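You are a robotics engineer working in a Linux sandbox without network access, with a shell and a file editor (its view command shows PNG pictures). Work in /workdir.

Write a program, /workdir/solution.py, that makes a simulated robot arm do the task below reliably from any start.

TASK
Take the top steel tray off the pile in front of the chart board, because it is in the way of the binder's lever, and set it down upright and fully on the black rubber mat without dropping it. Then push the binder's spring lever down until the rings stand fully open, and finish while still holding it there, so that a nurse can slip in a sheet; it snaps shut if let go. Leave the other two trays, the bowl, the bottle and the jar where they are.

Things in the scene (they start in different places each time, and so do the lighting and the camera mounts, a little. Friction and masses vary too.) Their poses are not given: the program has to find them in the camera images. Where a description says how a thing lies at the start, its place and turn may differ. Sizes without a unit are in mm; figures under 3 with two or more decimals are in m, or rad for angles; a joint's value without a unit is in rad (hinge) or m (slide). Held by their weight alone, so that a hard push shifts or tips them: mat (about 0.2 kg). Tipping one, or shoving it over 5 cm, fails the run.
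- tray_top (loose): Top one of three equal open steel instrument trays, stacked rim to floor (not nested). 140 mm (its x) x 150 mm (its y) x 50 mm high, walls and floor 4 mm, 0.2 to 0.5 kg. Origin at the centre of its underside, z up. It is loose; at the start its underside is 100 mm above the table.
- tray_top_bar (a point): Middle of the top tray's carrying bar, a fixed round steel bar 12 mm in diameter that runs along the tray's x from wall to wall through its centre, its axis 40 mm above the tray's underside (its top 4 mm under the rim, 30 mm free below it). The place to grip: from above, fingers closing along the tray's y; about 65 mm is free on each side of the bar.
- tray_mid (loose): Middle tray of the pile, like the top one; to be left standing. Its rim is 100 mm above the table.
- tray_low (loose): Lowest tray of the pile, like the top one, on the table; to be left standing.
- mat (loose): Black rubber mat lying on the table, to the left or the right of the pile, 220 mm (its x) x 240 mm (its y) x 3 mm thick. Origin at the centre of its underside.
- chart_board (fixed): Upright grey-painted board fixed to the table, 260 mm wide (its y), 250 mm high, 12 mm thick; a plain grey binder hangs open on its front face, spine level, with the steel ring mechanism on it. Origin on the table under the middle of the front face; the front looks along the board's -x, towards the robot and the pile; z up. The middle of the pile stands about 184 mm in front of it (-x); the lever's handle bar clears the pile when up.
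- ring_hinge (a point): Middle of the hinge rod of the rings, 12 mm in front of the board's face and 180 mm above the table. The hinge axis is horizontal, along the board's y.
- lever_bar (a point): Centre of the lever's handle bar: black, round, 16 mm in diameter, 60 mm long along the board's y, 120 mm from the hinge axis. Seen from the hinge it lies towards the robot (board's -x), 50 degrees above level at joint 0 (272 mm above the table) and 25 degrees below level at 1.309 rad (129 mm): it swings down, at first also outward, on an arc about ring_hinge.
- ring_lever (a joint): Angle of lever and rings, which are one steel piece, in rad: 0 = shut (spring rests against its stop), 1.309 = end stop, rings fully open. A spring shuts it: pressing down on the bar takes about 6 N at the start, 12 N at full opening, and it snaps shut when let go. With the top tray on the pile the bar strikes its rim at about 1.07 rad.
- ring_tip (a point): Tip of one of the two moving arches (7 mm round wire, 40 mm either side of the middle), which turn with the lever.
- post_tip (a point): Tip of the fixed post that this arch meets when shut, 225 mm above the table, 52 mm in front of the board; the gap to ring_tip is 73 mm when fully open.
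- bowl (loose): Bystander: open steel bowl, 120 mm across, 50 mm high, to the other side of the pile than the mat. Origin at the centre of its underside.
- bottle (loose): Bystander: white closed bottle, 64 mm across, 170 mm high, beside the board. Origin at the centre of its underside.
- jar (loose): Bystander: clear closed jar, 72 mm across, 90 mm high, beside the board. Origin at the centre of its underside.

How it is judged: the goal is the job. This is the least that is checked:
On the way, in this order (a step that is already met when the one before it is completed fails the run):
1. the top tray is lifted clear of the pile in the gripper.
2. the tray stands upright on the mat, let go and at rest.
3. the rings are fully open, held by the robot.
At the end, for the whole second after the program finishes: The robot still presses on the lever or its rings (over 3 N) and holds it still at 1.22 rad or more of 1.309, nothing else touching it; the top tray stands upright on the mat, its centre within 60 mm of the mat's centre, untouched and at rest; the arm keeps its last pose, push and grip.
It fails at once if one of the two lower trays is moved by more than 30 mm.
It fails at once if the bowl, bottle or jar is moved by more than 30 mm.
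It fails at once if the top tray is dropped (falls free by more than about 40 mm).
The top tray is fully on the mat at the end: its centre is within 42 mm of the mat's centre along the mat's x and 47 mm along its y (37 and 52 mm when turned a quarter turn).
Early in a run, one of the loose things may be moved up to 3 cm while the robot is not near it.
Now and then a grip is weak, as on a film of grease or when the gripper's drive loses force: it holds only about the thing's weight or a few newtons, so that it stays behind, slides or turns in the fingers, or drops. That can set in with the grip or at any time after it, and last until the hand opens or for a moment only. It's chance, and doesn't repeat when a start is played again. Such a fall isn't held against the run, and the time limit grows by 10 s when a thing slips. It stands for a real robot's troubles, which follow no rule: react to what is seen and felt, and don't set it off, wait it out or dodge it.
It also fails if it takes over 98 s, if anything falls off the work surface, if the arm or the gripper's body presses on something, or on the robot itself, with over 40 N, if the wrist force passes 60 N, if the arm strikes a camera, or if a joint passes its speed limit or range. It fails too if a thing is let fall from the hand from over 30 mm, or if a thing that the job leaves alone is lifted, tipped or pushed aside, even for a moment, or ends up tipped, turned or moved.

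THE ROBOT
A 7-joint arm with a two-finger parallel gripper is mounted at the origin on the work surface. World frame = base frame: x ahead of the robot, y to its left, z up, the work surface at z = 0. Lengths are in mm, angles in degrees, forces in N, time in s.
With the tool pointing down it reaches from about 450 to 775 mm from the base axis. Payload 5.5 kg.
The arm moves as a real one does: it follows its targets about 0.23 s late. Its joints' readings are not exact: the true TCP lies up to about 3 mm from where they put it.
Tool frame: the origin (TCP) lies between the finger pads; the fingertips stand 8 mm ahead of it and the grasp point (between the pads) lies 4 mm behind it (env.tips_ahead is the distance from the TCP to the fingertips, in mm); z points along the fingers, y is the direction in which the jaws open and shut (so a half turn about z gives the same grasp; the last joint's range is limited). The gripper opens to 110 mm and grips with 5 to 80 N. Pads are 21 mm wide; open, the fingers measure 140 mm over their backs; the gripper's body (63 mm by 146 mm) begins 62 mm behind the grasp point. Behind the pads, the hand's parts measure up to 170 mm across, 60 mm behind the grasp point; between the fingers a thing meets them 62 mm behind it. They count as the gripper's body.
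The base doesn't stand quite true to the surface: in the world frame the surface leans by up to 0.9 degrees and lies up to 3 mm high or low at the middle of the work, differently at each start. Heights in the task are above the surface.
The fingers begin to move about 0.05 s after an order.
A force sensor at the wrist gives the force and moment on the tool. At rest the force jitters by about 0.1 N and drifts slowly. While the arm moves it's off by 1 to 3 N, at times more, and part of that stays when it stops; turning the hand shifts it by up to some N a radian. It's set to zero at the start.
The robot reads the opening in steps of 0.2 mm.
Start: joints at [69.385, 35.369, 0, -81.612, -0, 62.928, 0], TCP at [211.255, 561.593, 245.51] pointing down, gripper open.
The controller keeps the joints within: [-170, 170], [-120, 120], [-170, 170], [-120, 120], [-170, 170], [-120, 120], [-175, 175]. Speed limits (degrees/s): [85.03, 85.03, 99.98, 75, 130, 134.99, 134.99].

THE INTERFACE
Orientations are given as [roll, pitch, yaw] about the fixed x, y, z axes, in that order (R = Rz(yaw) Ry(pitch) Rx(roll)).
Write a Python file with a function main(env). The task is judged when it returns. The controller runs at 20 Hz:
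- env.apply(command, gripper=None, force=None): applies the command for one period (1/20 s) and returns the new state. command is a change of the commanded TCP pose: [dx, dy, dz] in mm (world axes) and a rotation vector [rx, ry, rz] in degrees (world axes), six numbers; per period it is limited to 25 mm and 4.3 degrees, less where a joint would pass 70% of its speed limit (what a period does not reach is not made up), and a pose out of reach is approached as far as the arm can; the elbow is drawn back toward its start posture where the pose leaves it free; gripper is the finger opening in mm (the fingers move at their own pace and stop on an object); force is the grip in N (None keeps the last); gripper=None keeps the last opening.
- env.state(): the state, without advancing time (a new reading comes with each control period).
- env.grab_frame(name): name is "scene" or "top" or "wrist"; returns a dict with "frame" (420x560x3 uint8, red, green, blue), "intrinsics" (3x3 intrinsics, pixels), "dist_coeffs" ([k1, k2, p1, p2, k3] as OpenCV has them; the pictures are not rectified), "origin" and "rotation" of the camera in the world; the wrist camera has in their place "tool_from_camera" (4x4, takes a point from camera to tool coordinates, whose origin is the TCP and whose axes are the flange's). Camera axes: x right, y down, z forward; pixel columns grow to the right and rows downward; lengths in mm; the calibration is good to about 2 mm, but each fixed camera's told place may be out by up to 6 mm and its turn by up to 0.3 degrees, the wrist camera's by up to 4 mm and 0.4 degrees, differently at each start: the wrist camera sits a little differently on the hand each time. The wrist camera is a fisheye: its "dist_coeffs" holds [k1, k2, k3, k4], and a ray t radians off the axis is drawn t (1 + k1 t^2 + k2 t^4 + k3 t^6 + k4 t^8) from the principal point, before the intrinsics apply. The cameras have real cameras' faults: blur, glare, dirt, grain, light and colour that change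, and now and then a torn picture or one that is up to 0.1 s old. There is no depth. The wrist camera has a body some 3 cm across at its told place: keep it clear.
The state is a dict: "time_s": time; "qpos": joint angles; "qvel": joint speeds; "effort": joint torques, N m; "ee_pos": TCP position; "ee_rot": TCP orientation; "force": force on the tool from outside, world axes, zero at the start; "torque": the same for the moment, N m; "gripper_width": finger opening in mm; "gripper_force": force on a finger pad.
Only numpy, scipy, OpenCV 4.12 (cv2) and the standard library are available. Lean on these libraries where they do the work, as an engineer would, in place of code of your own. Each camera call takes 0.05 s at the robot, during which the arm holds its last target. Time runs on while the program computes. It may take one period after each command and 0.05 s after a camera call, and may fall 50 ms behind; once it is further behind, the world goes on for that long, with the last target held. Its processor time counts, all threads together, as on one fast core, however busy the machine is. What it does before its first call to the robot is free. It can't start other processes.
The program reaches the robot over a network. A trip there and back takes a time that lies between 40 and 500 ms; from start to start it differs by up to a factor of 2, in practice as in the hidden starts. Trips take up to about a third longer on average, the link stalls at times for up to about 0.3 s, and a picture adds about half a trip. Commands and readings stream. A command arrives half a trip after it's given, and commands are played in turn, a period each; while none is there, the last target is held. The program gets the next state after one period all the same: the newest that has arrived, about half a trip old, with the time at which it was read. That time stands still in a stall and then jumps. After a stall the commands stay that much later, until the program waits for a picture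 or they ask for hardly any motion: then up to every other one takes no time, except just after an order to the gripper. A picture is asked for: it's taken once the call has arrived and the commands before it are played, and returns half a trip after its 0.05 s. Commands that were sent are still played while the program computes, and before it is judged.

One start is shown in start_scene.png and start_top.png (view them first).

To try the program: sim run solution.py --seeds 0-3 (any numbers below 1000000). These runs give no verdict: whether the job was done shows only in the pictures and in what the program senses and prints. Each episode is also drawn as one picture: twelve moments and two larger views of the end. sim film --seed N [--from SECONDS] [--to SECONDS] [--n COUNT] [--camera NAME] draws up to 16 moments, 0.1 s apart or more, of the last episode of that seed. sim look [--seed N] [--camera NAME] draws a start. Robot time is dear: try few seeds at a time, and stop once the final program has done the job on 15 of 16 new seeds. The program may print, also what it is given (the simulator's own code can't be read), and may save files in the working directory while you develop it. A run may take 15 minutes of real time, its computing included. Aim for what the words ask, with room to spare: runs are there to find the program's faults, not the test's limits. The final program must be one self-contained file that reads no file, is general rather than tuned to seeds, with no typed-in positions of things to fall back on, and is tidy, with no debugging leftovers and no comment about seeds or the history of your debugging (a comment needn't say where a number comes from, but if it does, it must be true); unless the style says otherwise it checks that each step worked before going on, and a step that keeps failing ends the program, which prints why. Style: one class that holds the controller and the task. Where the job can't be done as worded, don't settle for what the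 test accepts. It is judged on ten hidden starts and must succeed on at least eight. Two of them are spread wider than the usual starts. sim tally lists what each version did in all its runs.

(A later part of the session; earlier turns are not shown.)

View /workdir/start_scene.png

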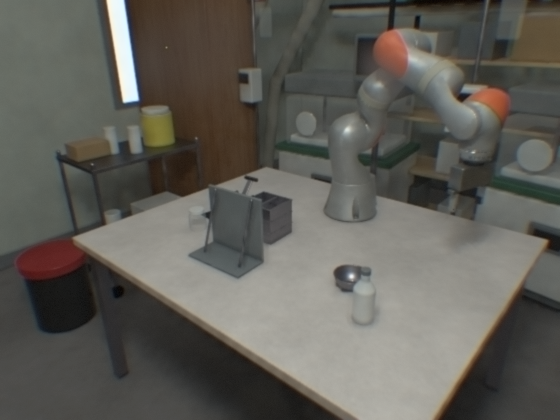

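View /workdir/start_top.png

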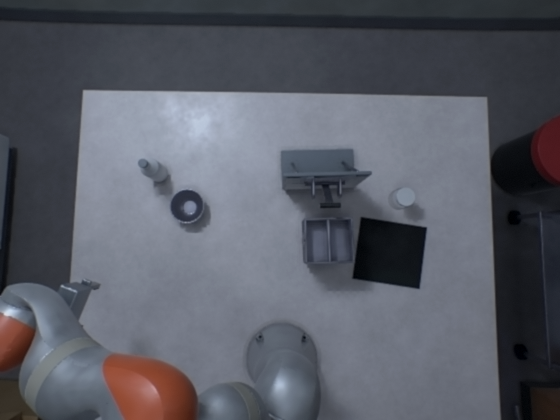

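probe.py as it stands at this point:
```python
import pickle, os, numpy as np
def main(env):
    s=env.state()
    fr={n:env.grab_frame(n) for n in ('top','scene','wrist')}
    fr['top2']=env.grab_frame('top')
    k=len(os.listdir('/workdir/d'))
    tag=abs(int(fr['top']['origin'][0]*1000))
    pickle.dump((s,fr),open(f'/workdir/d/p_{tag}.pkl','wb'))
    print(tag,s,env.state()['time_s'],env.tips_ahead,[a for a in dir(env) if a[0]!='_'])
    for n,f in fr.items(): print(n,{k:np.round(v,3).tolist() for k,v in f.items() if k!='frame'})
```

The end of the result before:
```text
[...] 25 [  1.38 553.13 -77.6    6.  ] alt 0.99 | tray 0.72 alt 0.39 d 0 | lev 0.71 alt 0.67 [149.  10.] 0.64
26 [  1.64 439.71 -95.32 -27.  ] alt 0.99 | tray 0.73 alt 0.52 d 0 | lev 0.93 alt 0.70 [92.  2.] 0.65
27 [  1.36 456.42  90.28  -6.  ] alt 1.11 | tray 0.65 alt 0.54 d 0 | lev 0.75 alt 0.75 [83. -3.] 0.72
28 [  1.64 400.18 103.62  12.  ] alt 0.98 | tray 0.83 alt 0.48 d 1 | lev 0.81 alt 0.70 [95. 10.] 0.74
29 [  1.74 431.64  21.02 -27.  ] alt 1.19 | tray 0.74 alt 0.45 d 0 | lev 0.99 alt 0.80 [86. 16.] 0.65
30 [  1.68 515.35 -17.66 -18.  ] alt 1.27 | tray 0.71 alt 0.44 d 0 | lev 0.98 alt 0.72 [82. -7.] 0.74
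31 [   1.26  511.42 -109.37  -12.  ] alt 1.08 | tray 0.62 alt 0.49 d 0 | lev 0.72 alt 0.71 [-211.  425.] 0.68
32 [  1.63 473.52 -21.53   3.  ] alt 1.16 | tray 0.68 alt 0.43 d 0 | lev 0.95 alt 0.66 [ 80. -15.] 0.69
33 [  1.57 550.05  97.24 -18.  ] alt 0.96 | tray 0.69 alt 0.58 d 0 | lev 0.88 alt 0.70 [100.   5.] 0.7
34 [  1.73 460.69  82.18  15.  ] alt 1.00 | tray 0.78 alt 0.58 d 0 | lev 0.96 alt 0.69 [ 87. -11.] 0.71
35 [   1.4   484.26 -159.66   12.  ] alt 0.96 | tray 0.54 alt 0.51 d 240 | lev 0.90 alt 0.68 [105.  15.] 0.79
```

```bash
cd /workdir; (cat vis.py; cat <<'E'
import pickle
np.set_printoptions(suppress=True,precision=2,linewidth=200)
def Rm(p): return Rot.from_euler('xyz',[180+p[4],0,p[3]],degrees=True)
class C:
    def __init__(s,env):
        s.env=env; s.st=env.state(); s.p=np.r_[s.st['ee_pos'],s.st['ee_rot'][2]%360,0]; s.R=Rot.from_euler('xyz',s.st['ee_rot'],degrees=True); s.log=[]; s.fr=[]
    def step(s,p,**k):
        R=Rm(p); s.st=s.env.apply(np.r_[p[:3]-s.p[:3],(R*s.R.inv()).as_rotvec(degrees=True)],**k); s.p=p.copy(); s.R=R; s.log.append((p.copy(),s.st))
    def move(s,p,v=250,w=55):
        p=np.array(p,float); a=s.p.copy(); T=max(np.linalg.norm((p-a)[:3])/v,abs(p-a)[3:].max()/w)*1.5+.2; n=int(T*20)+1
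        for i in range(1,n+1):
            u=i/n; s.step(a+(p-a)*u*u*(3-2*u))
        for i in range(20): s.step(p)
        print('t',s.st['time_s'],p,'err',s.st['ee_pos']-p[:3],(Rot.from_euler('xyz',s.st['ee_rot'],degrees=True)*s.R.inv()).as_rotvec(degrees=True),'q',s.st['qpos'],'F',s.st['force'])
    def snap(s):
        f=s.env.grab_frame('wrist'); s.step(s.p); s.fr.append((f,s.st))
def main(env):
    c=C(env); f=env.grab_frame('top'); c.fr.append((f,c.st)); v=View(f); cc=np.array([550,0]); Y=np.arange(-90,90,3); res=2.5
    T=maps(v,TRAY,cc,450,148,res,Y); L=maps(v,LEV,cc,450,272,res,Y)
    p=peak(np.array([a+shift(cv2.dilate(b,np.ones((21,15))),95/res,0) for a,b in zip(T,L)]),cc,res,Y); print(p)
    xy=p[1:3]; th=p[3]; az=np.degrees(np.arctan2(xy[1],xy[0])); u=rot2(th)[:,0]
    c.move([*c.p[:2],330,c.p[3],0])
    c.move([*xy,330,th+180,0]); c.snap()
    yaw=th if th>az else th+360
    c.move([*(xy+u*150),320,yaw,0]); c.snap()
    c.step(c.p,gripper=0)
    c.move([*(xy+u*95),305,yaw,0]); c.snap()
    c.move([*(xy+u*0),305,yaw,0]); c.step(c.p,gripper=110)
    c.move([*xy,230,yaw,0]); c.snap()
    c.step(c.p,gripper=50)
    c.move([*xy,180,yaw,0]); c.snap()
    pickle.dump((p,c.fr,c.log),open('/workdir/d/w_%d.pkl'%xy[0],'wb'))
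E
) > probe.py; sim run probe.py --seeds 0-1; sim run probe.py --seeds 17; ls d
```

```text
seed 0: ran (26.66 s, 1.07 s of it while the program computed)
  peaks (forces smoothed over 0.04 s; joint_speed as a share of its limit): {'wrist_N': 1.18, 'joint_speed': 0.4}
  printed:
    [  1.56 516.34 -26.07 -12.  ]
    t 3.2583 [211.25 561.62 330.   249.38   0.  ] err [-0.02 -0.03 -0.21] [-0.01  0.    0.  ] q [ 69.39  31.07  -0.   -75.55   0.    73.38   0.  ] F [ 0.18  0.13 -0.13]
    t 8.4417 [516.34 -26.07 330.   168.     0.  ] err [-0.04  0.03 -0.04] [-0.    0.01  0.01] q [  9.01  20.85 -15.45 -91.51   5.85  68.44   4.36] F [ 0.82 -1.18  0.11]
    t 15.3083 [663.07 -57.26 320.   348.     0.  ] err [-0.03 -0.03 -0.03] [ 0.   -0.   -0.01] q [ -12.7    41.41   14.87  -61.19   -9.97   78.53 -167.43] F [-1.73 -1.17  0.03]
    t 17.6167 [609.27 -45.82 305.   348.     0.  ] err [ 0.21 -0.08  0.05] [ 0.   -0.01  0.  ] q [ -13.95   34.36   15.35  -75.21   -9.06   71.6  -166.31] F [-1.55 -1.31 -0.18]
    t 20.075 [516.34 -26.07 305.   348.     0.  ] err [ 0.25 -0.1   0.  ] [ 0.   -0.01 -0.  ] q [ -15.15   22.31   15.95  -93.46   -6.6    65.15 -165.55] F [-1.46 -1.02  0.01]
    t 21.8 [516.34 -26.07 230.   348.     0.  ] err [ 0.02 -0.    0.2 ] [ 0. -0.  0.] q [ -13.49   27.37   13.9   -98.19   -7.71   55.37 -164.7 ] F [-1.43 -0.98 -0.03]
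    t 24.0583 [516.34 -26.07 180.   348.     0.  ] err [-0.01 -0.02  0.19] [ 0. -0.  0.] q [ -11.75   31.52   11.67 -100.28   -8.05   49.01 -164.47] F [-1.57 -1.08 -0.21]
seed 1: ran (24.75 s, 1.01 s of it while the program computed)
  peaks (forces smoothed over 0.04 s; joint_speed as a share of its limit): {'wrist_N': 1.16, 'joint_speed': 0.38}
  printed:
    [  1.38 460.35 -57.23   9.  ]
    t 3.0167 [211.24 561.58 330.   249.39   0.  ] err [-0.    0.03 -0.02] [ 0. -0. -0.] q [ 69.39  31.06   0.   -75.54  -0.    73.39   0.  ] F [-0.02  0.26 -0.24]
    t 8.2667 [460.35 -57.23 330.   189.     0.  ] err [0.   0.   0.01] [-0. -0. -0.] q [   6.92   14.05  -16.58 -100.45    4.35   66.12  -19.95] F [-0.73  0.   -0.02]
    t 14.85 [608.5  -33.76 320.     9.     0.  ] err [ 0.01  0.02 -0.  ] [0. 0. 0.] q [  6.    33.39 -14.61 -74.37   8.33  73.27 162.31] F [-0.31  1.61  0.03]
    t 16.8667 [554.18 -42.37 305.     9.     0.  ] err [ 0.04 -0.01  0.01] [-0.    0.01 -0.  ] q [  3.81  26.85 -11.43 -86.38   5.57  67.33 162.44] F [-0.04  1.53  0.05]
    t 19.0917 [460.35 -57.23 305.     9.     0.  ] err [0.05 0.03 0.01] [0. 0. 0.] q [   0.57   15.25   -9.1  -102.46    2.69   62.5   161.54] F [ 0.08  1.39 -0.06]
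    t 20.7917 [460.35 -57.23 230.     9.     0.  ] err [0.   0.01 0.03] [-0.    0.01  0.  ] q [  -1.87   20.93   -6.34 -107.31    2.87   51.92  161.43] F [-0.05  1.58  0.17]
    t 22.8083 [460.35 -57.23 180.     9.     0.  ] err [0.01 0.01 0.05] [-0.  0.  0.] q [  -3.34   25.66   -4.61 -109.48    2.82   44.97  161.51] F [-0.03  1.71  0.19]
seed 0 drawn, picture: /workdir/pics/film_4_0.png
seed 1 drawn, picture: /workdir/pics/film_4_1.png
2 run
seed 17: ran (24.71 s, 1.03 s of it while the program computed)
  peaks (forces smoothed over 0.04 s; joint_speed as a share of its limit): {'wrist_N': 1.84, 'joint_speed': 0.37}
  printed:
    [  1.67 430.   -12.5    0.  ]
    t 3.05 [211.26 561.59 330.   249.38   0.  ] err [-0.01  0.   -0.06] [ 0. -0.  0.] q [ 69.39  31.06  -0.   -75.55  -0.    73.39  -0.  ] F [ 0.06  0.23 -0.04]
    t 7.95 [430.  -12.5 330.  180.    0. ] err [-0.01  0.02 -0.01] [ 0. -0.  0.] q [  16.52    9.81  -20.41 -105.73    3.76   65.11   -5.2 ] F [0.39 0.01 0.19]
    t 14.6583 [580.  -12.5 320.    0.    0. ] err [ 0.   -0.   -0.02] [-0.    0.    0.01] q [ 12.95  30.16 -21.12 -80.47  11.01  71.39 170.92] F [-0.34 -0.5  -0.03]
    t 16.7333 [525.  -12.5 305.    0.    0. ] err [ 0.02 -0.05 -0.03] [-0.    0.01 -0.01] q [ 15.06  23.92 -21.81 -92.04   9.5   65.88 171.06] F [-0.07 -0.47  0.27]
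    t 18.9833 [430.  -12.5 305.    0.    0. ] err [ 0.04  0.   -0.02] [0. 0. 0.] q [  20.52   11.88  -25.24 -107.8     5.73   61.56  173.01] F [-0.36 -0.38  0.29]
    t 20.6833 [430.  -12.5 230.    0.    0. ] err [-0.03 -0.01  0.02] [-0.    0.01  0.01] q [  18.84   18.36  -24.11 -112.79    9.56   50.75  169.73] F [-0.29 -0.45  0.21]
    t 22.7333 [430.  -12.5 180.    0.    0. ] err [-0.   -0.02  0.01] [-0.  0.  0.] q [  17.12   23.62  -22.47 -115.04   12.81   43.68  167.02] F [-0.28 -0.48  0.47]
seed 17 drawn, picture: /workdir/pics/film_5_17.png
1 run
p_393783.pkl
p_395132.pkl
w_430.pkl
w_460.pkl
w_516.pkl
```

```bash
cd /workdir; python3 -c "
import pickle,cv2,numpy as np
rows=[]
for n in (516,460,430):
    p,fr,log=pickle.load(open(f'd/w_{n}.pkl','rb'))
    rows.append(np.hstack([cv2.resize(f['frame'][60:320,150:410,::-1],None,fx=1.55,fy=1.55,interpolation=cv2.INTER_CUBIC) for f,s in fr[1:]]))
cv2.imwrite('m.png',np.vstack(rows))
p,fr,log=pickle.load(open(f'd/w_460.pkl','rb'))
cv2.imwrite('m2.png',np.hstack([cv2.resize(fr[i][0]['frame'][140:320,170:350,::-1],None,fx=5,fy=5,interpolation=cv2.INTER_CUBIC) for i in (3,5)]))
"
```

View /workdir/m.png

View /workdir/m2.png

View /workdir/pics/film_4_1.png

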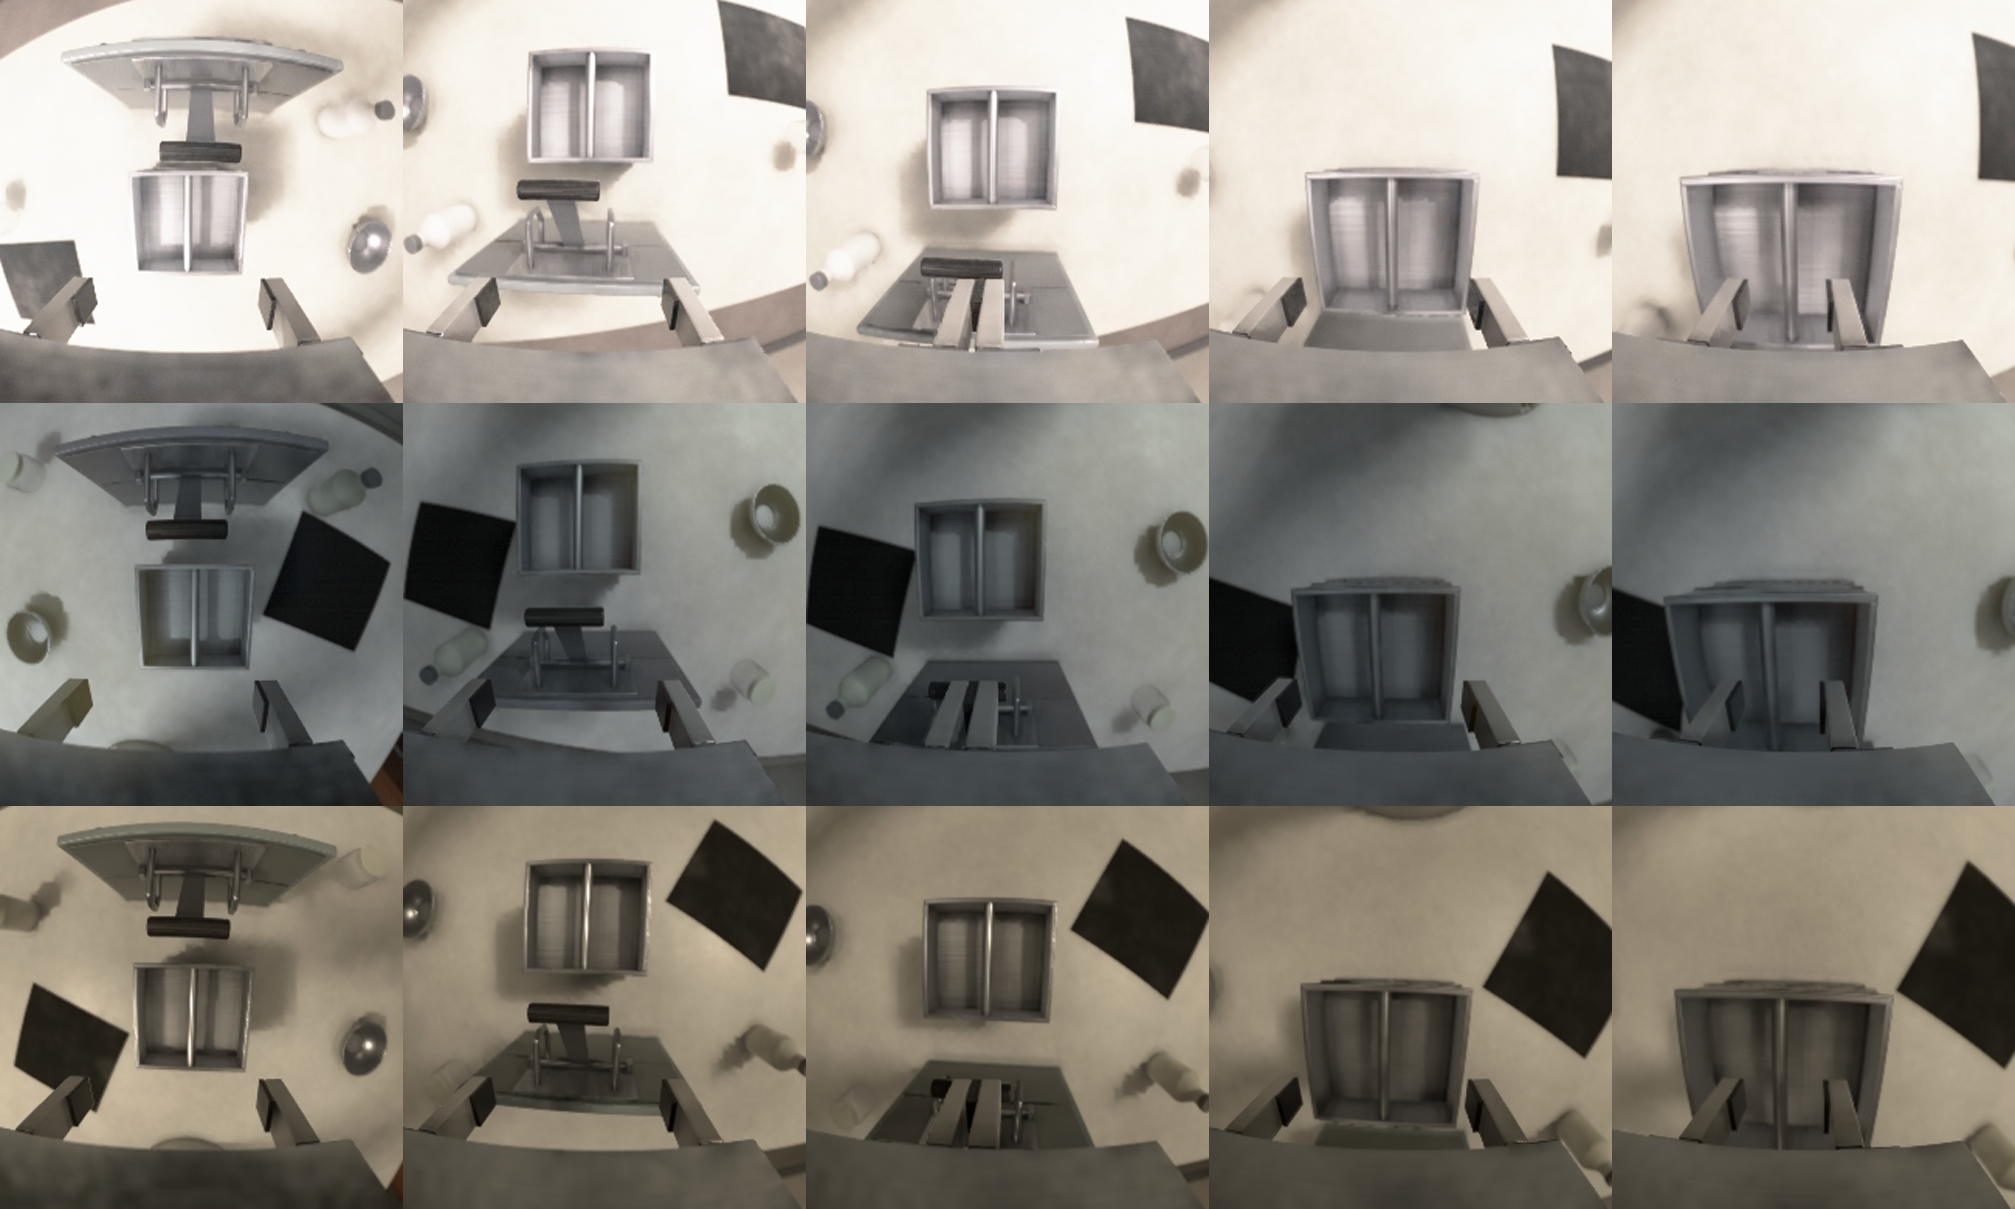

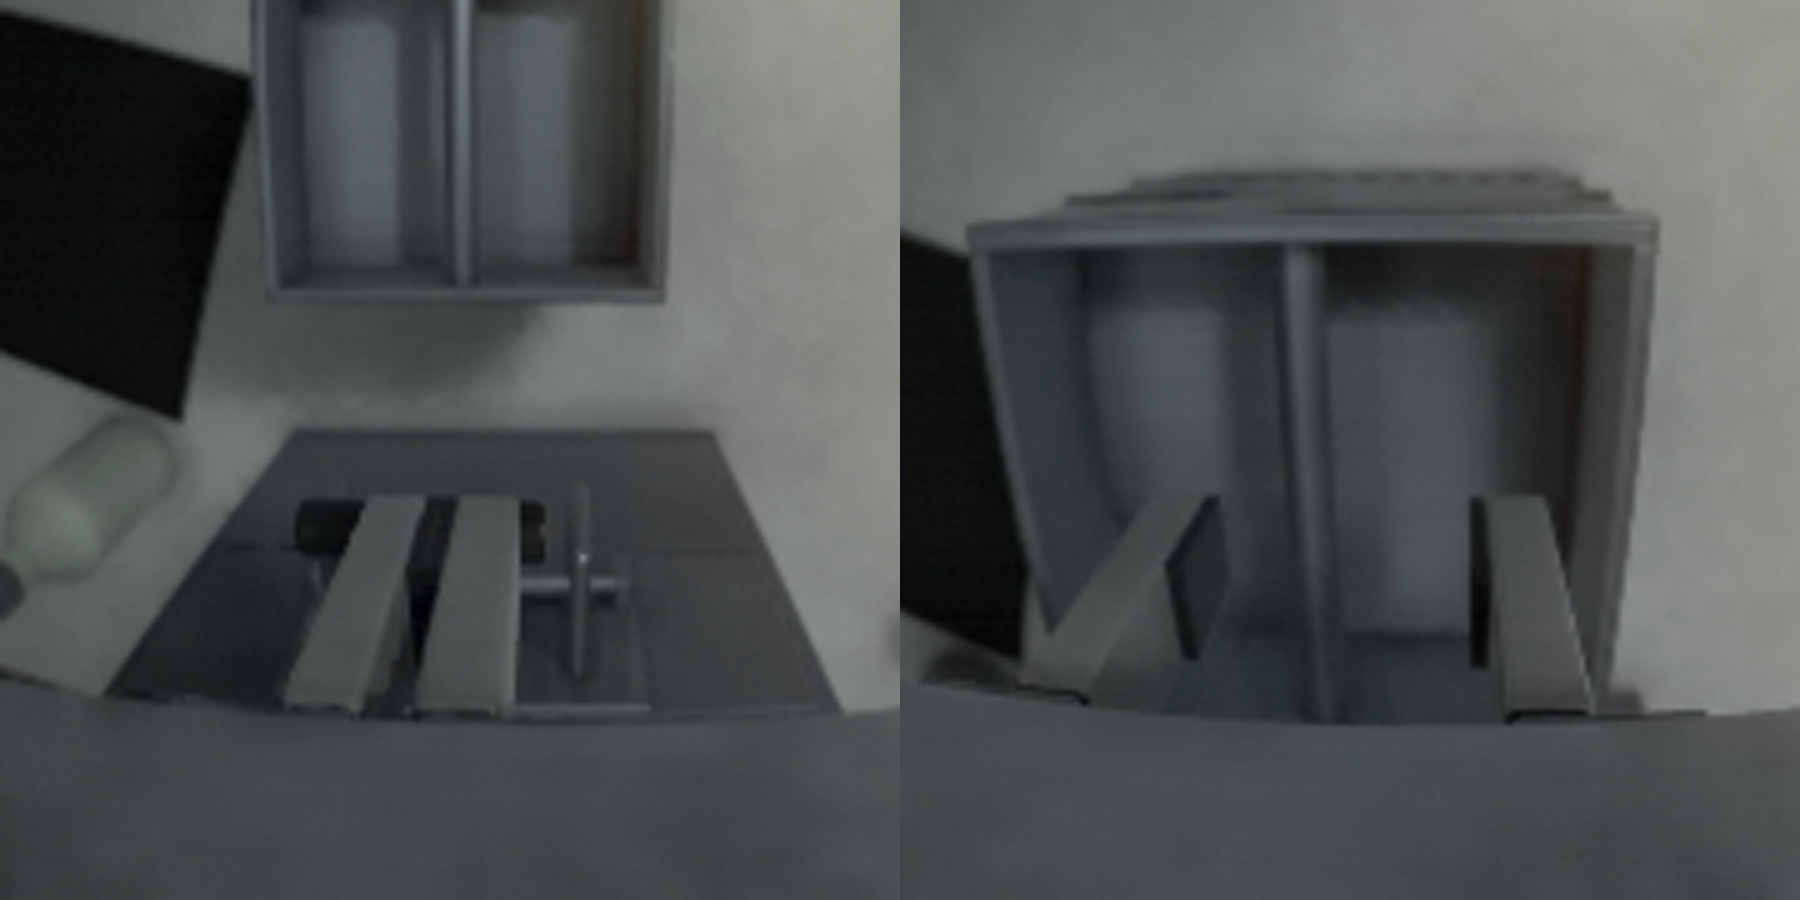

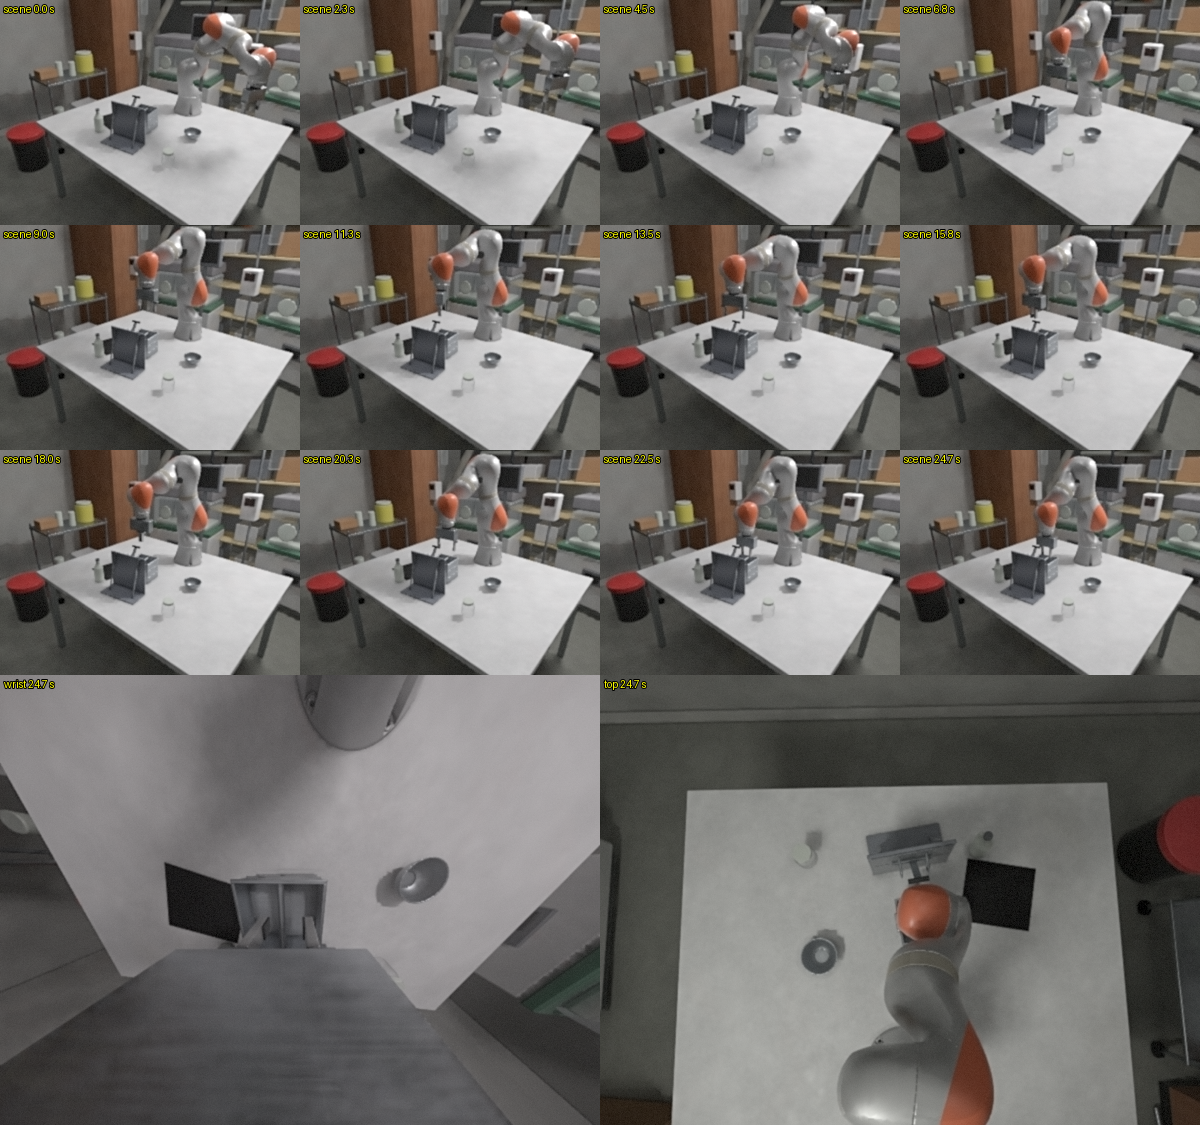

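```bash
cd /workdir; cat > solution.py <<'E'
"""Move the top tray of the pile onto the mat, then hold the binder's lever fully down.

The overhead camera finds the things roughly and the wrist camera measures them;
heights of contact are found by touch.  Units are mm, degrees, N and s.  The pose of a
thing, and of the hand (which always points down), is the array [x, y, z, yaw].
"""
from types import SimpleNamespace

import cv2
import numpy as np
from scipy.ndimage import map_coordinates
from scipy.optimize import minimize
from scipy.spatial.transform import Rotation

PERIOD = 0.05

# Sizes of the things.
TRAY_HEIGHT = 50.0
PILE_RIM = 150.0
MAT_TOP = 3.0
BAR_BELOW_RIM = 10.0
BAR_DIAMETER = 12.0
LEVER_LENGTH = 120.0
LEVER_SHUT, LEVER_OPEN = 50.0, -25.0    # elevation of the handle, seen from the hinge
HANDLE_HEIGHT = 272.0
HANDLE_RADIUS = 8.0
PILE_TO_HANDLE = 95.0

# A shape is a list of straight lines in the thing's own frame:
# (axis across the line, centre x, centre y, length, look, weight).
# "bright" and "dark" are thin stripes; "up" and "down" are steps in brightness along
# the axis; "step" is a step of either sign.
X, Y = 0, 1
TRAY_RIM_INSIDE = [(X, 66, 0, 130, "up", 1), (X, -66, 0, 130, "down", 1),
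                   (Y, 0, 71, 120, "up", 1), (Y, 0, -71, 120, "down", 1)]
TRAY_OUTLINE = TRAY_RIM_INSIDE + [(X, 70, 0, 140, "step", 1), (X, -70, 0, 140, "step", 1),
                                  (Y, 0, 75, 130, "step", 1), (Y, 0, -75, 130, "step", 1)]
TRAY_PATTERN = TRAY_RIM_INSIDE + [(X, 68, 0, 140, "bright", 1.4), (X, -68, 0, 140, "bright", 1.4),
                                  (Y, 0, 73, 130, "bright", 1.4), (Y, 0, -73, 130, "bright", 1.4),
                                  (Y, 0, 0, 125, "bright", 2.8),
                                  (Y, 0, 6, 120, "down", 1), (Y, 0, -6, 120, "up", 1)]
HANDLE_OUTLINE = [(X, 8, 0, 54, "up", 1), (X, -8, 0, 54, "down", 1),
                  (Y, 0, 30, 12, "up", 0.7), (Y, 0, -30, 12, "down", 0.7)]
HANDLE_PATTERN = HANDLE_OUTLINE + [(X, 0, 0, 56, "dark", 2),
                                   (Y, 25, 9, 30, "up", 0.5), (Y, 25, -9, 30, "down", 0.5)]
MAT_OUTLINE = [(X, 110, 0, 230, "up", 1), (X, -110, 0, 230, "down", 1),
               (Y, 0, 120, 210, "up", 1), (Y, 0, -120, 210, "down", 1)]
# Order of the derivative that responds to each look, and the response that counts in full.
LOOKS = {"bright": (2, -0.12), "dark": (2, 0.5), "up": (1, 0.5), "down": (1, -0.5)}
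CELL = 2.5      # mm per cell of a search grid


def turn(yaw):
    """Plane rotation matrix."""
    c, s = np.cos(np.radians(yaw)), np.sin(np.radians(yaw))
    return np.array([[c, -s], [s, c]])


def bearing(pose):
    """Direction of a pose from the base axis."""
    return np.degrees(np.arctan2(pose[1], pose[0]))


def offset_in(frame, pose):
    """Horizontal position of a pose along the axes of another."""
    return turn(-frame[3]) @ (pose[:2] - frame[:2])


def make_view(shot, state=None, camera_shift=(0.0, 0.0)):
    """Log-brightness picture with its camera; a wrist shot needs the arm's state."""
    gray = cv2.cvtColor(shot["frame"], cv2.COLOR_RGB2GRAY).astype(np.float32)
    view = SimpleNamespace(image=np.log(gray + 12), K=np.array(shot["intrinsics"], float),
                           D=np.array(shot["dist_coeffs"], float))
    if "tool_from_camera" in shot:
        mount = np.array(shot["tool_from_camera"])
        tool = Rotation.from_euler("xyz", state["ee_rot"], degrees=True).as_matrix()
        view.lens, view.R = cv2.fisheye, tool @ mount[:3, :3]
        view.origin = state["ee_pos"] + tool @ (mount[:3, 3] + [*camera_shift, 0])
    else:
        view.lens, view.origin = cv2, np.array(shot["origin"], float)
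        view.R = Rotation.from_euler("xyz", shot["rotation"], degrees=True).as_matrix()
    return view


def plan_image(view, centre, half):
    """The picture resampled on a level grid of 2 * half + 1 cells a side about a point."""
    corner = np.asarray(centre[:3]) - [half * CELL, half * CELL, 0] - view.origin
    camera_from_grid = view.R.T @ np.column_stack([[CELL, 0, 0], [0, CELL, 0], corner])
    maps = view.lens.initUndistortRectifyMap(view.K, view.D, np.linalg.inv(camera_from_grid),
                                             np.eye(3), (2 * half + 1,) * 2, cv2.CV_32FC1)
    plan = cv2.remap(view.image, *maps, cv2.INTER_LINEAR, borderMode=cv2.BORDER_REPLICATE)
    return cv2.GaussianBlur(plan, (0, 0), 1.0)


def shifted(grid, x, y):
    """Grid whose cells hold the values found (x, y) mm further on."""
    return cv2.warpAffine(grid, np.float32([[1, 0, -x / CELL], [0, 1, -y / CELL]]), grid.shape)


def match_scores(view, shape, centre, radius, yaws):
    """Match (at most 1) of a shape at every yaw and cell; each grid is turned by its yaw."""
    inner = int(radius / CELL)
    margin = int(max(max(abs(x), abs(y)) for _, x, y, *_ in shape) / CELL) + 4
    half = inner + margin
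    plan = plan_image(view, centre, half)
    total_weight = sum(line[-1] for line in shape)
    scores = []
    for yaw in yaws:
        turned = cv2.warpAffine(plan, cv2.getRotationMatrix2D((half, half), float(yaw), 1),
                                plan.shape, borderMode=cv2.BORDER_REPLICATE)
        score = np.zeros_like(plan)
        for axis, x, y, length, look, weight in shape:
            order, full = LOOKS[look]
            response = cv2.Sobel(turned, cv2.CV_32F, order * (axis == X), order * (axis == Y),
                                 scale=1 / full)
            cells = int(length / CELL) | 1
            along = cv2.blur(np.clip(response, -1, 1), (1, cells) if axis == X else (cells, 1))
            score += weight / total_weight * shifted(along, x, y)
        scores.append(score[margin:-margin, margin:-margin])
    return np.array(scores)


def best_match(scores, centre, yaws):
    """Pose and value of the highest score."""
    k, row, column = np.unravel_index(scores.argmax(), scores.shape)
    step = turn(yaws[k]) @ ((np.array([column, row]) - scores.shape[1] // 2) * CELL)
    return np.array([*(centre[:2] + step), centre[2], yaws[k]]), float(scores.max())


def search(view, shape, guess, radius, yaw_range):
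    """Best pose and score of a shape around a guess, at the guess's height."""
    yaws = guess[3] + np.arange(-yaw_range, yaw_range + 1, 3.0)
    return best_match(match_scores(view, shape, guess, radius, yaws), guess, yaws)


def refine(view, outline, guess, fit_height=False):
    """Pose near a guess at which an outline lies best on the edges of a wrist picture."""
    across = np.eye(2)[[line[0] for line in outline]]
    points = np.array([[x, y] + np.outer(np.linspace(-0.5, 0.5, 16) * length, normal[::-1])
                       for (_, x, y, length, *_), normal in zip(outline, across)])
    looks = np.array([line[4] for line in outline])
    weights = np.array([line[5] for line in outline])
    free = np.diag([1.0, 1.0, 2.0, 0.7])[[0, 1, 2, 3] if fit_height else [0, 1, 3]]

    def cost(change, start, image, reach):
        pose = start + change @ free
        sides = points + np.array([reach, -reach])[:, None, None, None] * across[:, None]
        flat = sides.reshape(-1, 2) @ turn(pose[3]).T + pose[:2]
        rays = (np.column_stack([flat, np.full(len(flat), pose[2])]) - view.origin) @ view.R
        pixels = cv2.fisheye.distortPoints((rays[:, :2] / rays[:, 2:])[None], view.K, view.D)[0]
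        ahead, behind = map_coordinates(image, pixels.T[::-1], order=1, mode="nearest").reshape(
            2, len(outline), -1)
        rise = np.arcsinh((ahead - behind) / 0.1).mean(axis=1)
        return -weights @ np.select([looks == "up", looks == "down"], [rise, -rise], abs(rise))

    pose = np.array(guess, float)
    for blur, reach in ((1.0, 2.0), (0.6, 1.2)):
        image = cv2.GaussianBlur(view.image, (0, 0), blur)
        simplex = np.vstack([np.zeros(len(free)), reach * np.eye(len(free))])
        fit = minimize(cost, simplex[0], (pose, image, reach), method="Nelder-Mead",
                       options={"initial_simplex": simplex, "xatol": 0.1, "fatol": 0.01})
        pose = pose + fit.x @ free
    return pose


def find_pile(view, centre, radius):
    """Top tray, lever handle and their joint score; the handle tells the pile from lookalikes."""
    yaws = np.arange(-90.0, 90.0, 3.0)
    at_rim, at_handle = np.array([*centre, PILE_RIM]), np.array([*centre, HANDLE_HEIGHT])
    trays = match_scores(view, TRAY_PATTERN, at_rim, radius, yaws)
    handles = match_scores(view, HANDLE_PATTERN, at_handle, radius, yaws)
    slack = np.ones((27, 21))
    handles = np.array([shifted(cv2.dilate(grid, slack), PILE_TO_HANDLE, 0) for grid in handles])
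    tray, score = best_match((trays + handles) / 2, at_rim, yaws)
    ahead = tray[:2] + turn(tray[3]) @ [PILE_TO_HANDLE, 0]
    handle, _ = search(view, HANDLE_PATTERN, np.array([*ahead, HANDLE_HEIGHT, tray[3]]), 35, 12)
    return tray, handle, score
E
cat > t2.py <<'E'
from solution import *
import pickle,time
np.set_printoptions(suppress=True,precision=1,linewidth=200)
for n in (516,460,430):
    p,fr,log=pickle.load(open(f'd/w_{n}.pkl','rb'))
    t=time.time(); v=make_view(fr[0][0]); T,H,s=find_pile(v,(550,0),380); M,sm=search(v,MAT_OUTLINE,np.array([450,0,3,0.]),600,90); print(T,H,s,M,sm,time.time()-t)
    for f,st in fr[1:]:
        v=make_view(f,st); t=time.time()
        a,sa=search(v,TRAY_PATTERN,T,45,15); a2=refine(v,TRAY_OUTLINE,a,True)
        b,sb=search(v,HANDLE_PATTERN,H,30,12); b2=refine(v,HANDLE_OUTLINE,b)
        m,sm=search(v,MAT_OUTLINE,M,50,15); m2=refine(v,MAT_OUTLINE,m)
        print('  %.2f'%sa,a,a2,'| %.2f'%sb,b,b2,'| %.2f'%sm,m2,'%.2f'%(time.time()-t))
for i in range(36):
    f=dict(frame=cv2.imread(f'looks/t{i}.png')[...,::-1].copy(),intrinsics=[[370.37,0,279.5],[0,370.37,209.5],[0,0,1]],dist_coeffs=[-.05,.06,0,0,0],origin=[395,0,1318],rotation=[-173.8,0,-90])
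    T,H,s=find_pile(make_view(f),(550,0),380); print(i,T,offset_in(T,H),H[3]-T[3],round(s,2))
E
python3 t2.py
```

```text
[516.3 -26.1 150.  -12. ] [606.1 -60.5 272.  -12. ] 0.7733497619628906 [407.  383.9   3.   -9. ] 1.0 1.1272413730621338
  0.80 [511.5 -25.  150.  -12. ] [512.6 -24.6 143.2 -12. ] | 0.89 [603.1 -62.3 272.  -15. ] [598.5 -62.5 272.  -14.5] | 0.74 [406.4 375.2   3.   -9.1] 0.05
  0.80 [514.4 -23.1 150.  -12. ] [516.5 -23.5 141.9 -12.4] | 0.84 [606.7 -58.1 272.  -12. ] [601.5 -60.1 272.  -14.6] | 1.00 [413.1 372.7   3.   -9.3] 0.05
  0.82 [514.4 -23.1 150.  -12. ] [514.8 -24.9 137.  -12.6] | 0.69 [608.7 -50.8 272.  -15. ] [605.2 -51.2 272.  -13.9] | 1.00 [413.5 372.4   3.   -9.5] 0.04
  0.60 [516.3 -26.1 150.  -12. ] [518.8 -23.5 149.3 -12.7] | 0.13 [586.1 -45.5 272.    0. ] [582.6 -43.4 272.    3.8] | 1.00 [414.3 372.4   3.   -9.5] 0.04
  0.46 [502.6 -30.8 150.  -12. ] [506.2 -32.5 145.  -12.1] | 0.10 [596.1 -75.5 272.    0. ] [594.1 -76.1 272.    1.8] | 1.00 [413.9 372.8   3.   -9.5] 0.04
[460.3 -57.2 150.    9. ] [559.1 -41.3 272.   12. ] 0.7052605152130127 [ 523.7 -314.7    3.   -12. ] 1.0 1.0314435958862305
  0.76 [468.9 -63.5 150.    9. ] [469.4 -63.7 142.7   9.1] | 0.94 [570.5 -49.6 272.    9. ] [567.  -48.4 272.    8.8] | 1.00 [ 552.3 -333.4    3.   -10.3] 0.05
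  0.82 [472.2 -68.  150.    9. ] [472.4 -67.2 141.5   9. ] | 0.83 [573.4 -48.5 272.   12. ] [569.3 -51.9 272.    8.7] | 1.00 [ 556.  -335.3    3.   -10.4] 0.05
  0.79 [472.2 -68.  150.    9. ] [470.4 -68.  143.7   8.8] | 0.52 [566.  -52.9 272.    9. ] [570.1 -52.8 272.    8.4] | 1.00 [ 555.3 -336.4    3.   -10.3] 0.05
  0.64 [472.2 -68.  150.    9. ] [476.  -62.1 137.9   8. ] | 0.08 [571.2  -5.8 272.   18. ] [570.2  -4.7 272.   17.1] | 0.75 [ 556.3 -336.4    3.   -10.9] 0.05
  0.63 [472.2 -68.  150.    9. ] [471.7 -69.8 150.3   9.1] | 0.11 [575.4 -35.1 272.   21. ] [571.4 -34.5 272.   22.6] | 0.80 [ 553.5 -338.4    3.   -10.3] 0.05
[430.  -12.5 150.    0. ] [528.  -17.2 272.    6. ] 0.8339686393737793 [325.1 288.6   3.  -30. ] 1.0 1.0194904804229736
  0.76 [434.7 -17.8 150.   -3. ] [437.7 -17.5 141.9  -2.3] | 0.91 [544.9 -24.  272.   -6. ] [540.6 -21.6 272.   -3. ] | 0.90 [342.4 271.9   3.  -28.5] 0.05
  0.75 [427.4 -14.9 150.   -3. ] [432.6 -15.3 141.6  -2.2] | 0.87 [530.5 -17.3 272.   -3. ] [534.  -20.8 272.   -3. ] | 1.00 [337.  275.7   3.  -28.6] 0.04
  0.81 [429.9 -15.  150.   -3. ] [433.2 -15.6 143.2  -1.7] | 0.61 [523.2 -26.7 272.   18. ] [526.  -24.7 272.   21.3] | 1.00 [337.9 274.7   3.  -28.4] 0.05
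  0.47 [438.9  14.6 150.   -3. ] [439.8  11.2 145.8  -2.2] | 0.10 [508.   -9.7 272.    0. ] [505.4  -9.3 272.    1. ] | 1.00 [338.5 273.    3.  -28.7] 0.05
  0.61 [434.2 -27.7 150.   -3. ] [436.4 -28.2 143.6  -2.4] | 0.09 [495.    9.5 272.    6. ] [494.1  12.5 272.   -0. ] | 1.00 [338.4 272.9   3.  -28.7] 0.05
0 [514.9 -20.7 150.  -12. ] [ 96.8 -12.6] -3.0 0.77
1 [462.3 -69.6 150.    9. ] [99.7  5.3] 3.0 0.72
2 [501.2  91.3 150.   -9. ] [86.5 -9.2] -6.0 0.87
3 [ 491.2 -119.   150.    21. ] [94.5 10. ] 3.0 0.84
4 [487.6 -53.2 150.  -12. ] [99.5 10.2] 3.0 0.76
5 [450.2 -17.2 150.   -6. ] [102.5   0.8] 6.0 0.84
6 [415.   52.5 150.    0. ] [92.5 -5. ] 0.0 0.67
7 [485.9 131.5 150.    6. ] [ 94.2 -15. ] -3.0 0.75
8 [529.7 175.3 150.   -9. ] [92.5  2.5] 0.0 0.79
9 [522.7  51.5 150.   -3. ] [ 91.7 -14.8] -3.0 0.85
10 [555.1  16.  150.    9. ] [95.   7.5] 0.0 0.72
11 [391.6 135.6 150.  -18. ] [102.5  -7.5] 0.0 0.72
12 [524.4  20.6 150.  -30. ] [91.8 12.4] 3.0 0.82
13 [459.5 -39.8 150.    3. ] [ 88.6 -10.7] 6.0 0.86
14 [ 448.1 -141.2  150.    15. ] [85.  0.] 0.0 0.74
15 [454.4  -9.5 150.  -33. ] [87.5 15. ] 0.0 0.75
16 [ 450.3 -135.   150.    -3. ] [85.  17.5] 0.0 0.84
17 [445.5 -34.6 150.   -3. ] [95.  0.] 9.0 0.83
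18 [439.9 133.8 150.  -24. ] [90.  0.] 0.0 0.68
19 [402.5 185.  150.    0. ] [91.5 -9.7] -6.0 0.84
20 [488.4 -94.9 150.   12. ] [100.3   4.7] -3.0 0.69
21 [568.1  81.9 150.  -39. ] [ 92.5 -20. ] 0.0 0.77
22 [491.8  14.9 150.  -12. ] [ 91.6 -17.3] -3.0 0.77
23 [507.8 136.9 150.  -30. ] [87.5 -7.5] 0.0 0.71
24 [483.8 -39.7 150.  -30. ] [92.5 -0. ] 0.0 0.88
25 [553.1 -77.6 150.    6. ] [92.5 10. ] 0.0 0.67
26 [439.7 -95.3 150.  -27. ] [92.4  2.4] 3.0 0.81
27 [456.4  90.3 150.   -6. ] [82.8 -3.8] 6.0 0.66
28 [400.2 103.6 150.   12. ] [95.5 10. ] -3.0 0.8
29 [431.6  21.  150.  -27. ] [85.8 15.5] -3.0 0.86
30 [515.3 -17.7 150.  -18. ] [82.8 -5.6] 3.0 0.83
31 [ 511.4 -109.4  150.   -12. ] [97.5 10. ] 0.0 0.62
32 [473.5 -21.5 150.    3. ] [ 80. -15.] 0.0 0.81
33 [550.1  97.2 150.  -18. ] [100.    2.5] 0.0 0.79
34 [460.7  82.2 150.   15. ] [ 87.5 -12.5] 0.0 0.86
35 [ 484.3 -159.7  150.    12. ] [105.  15.] 0.0 0.7
```

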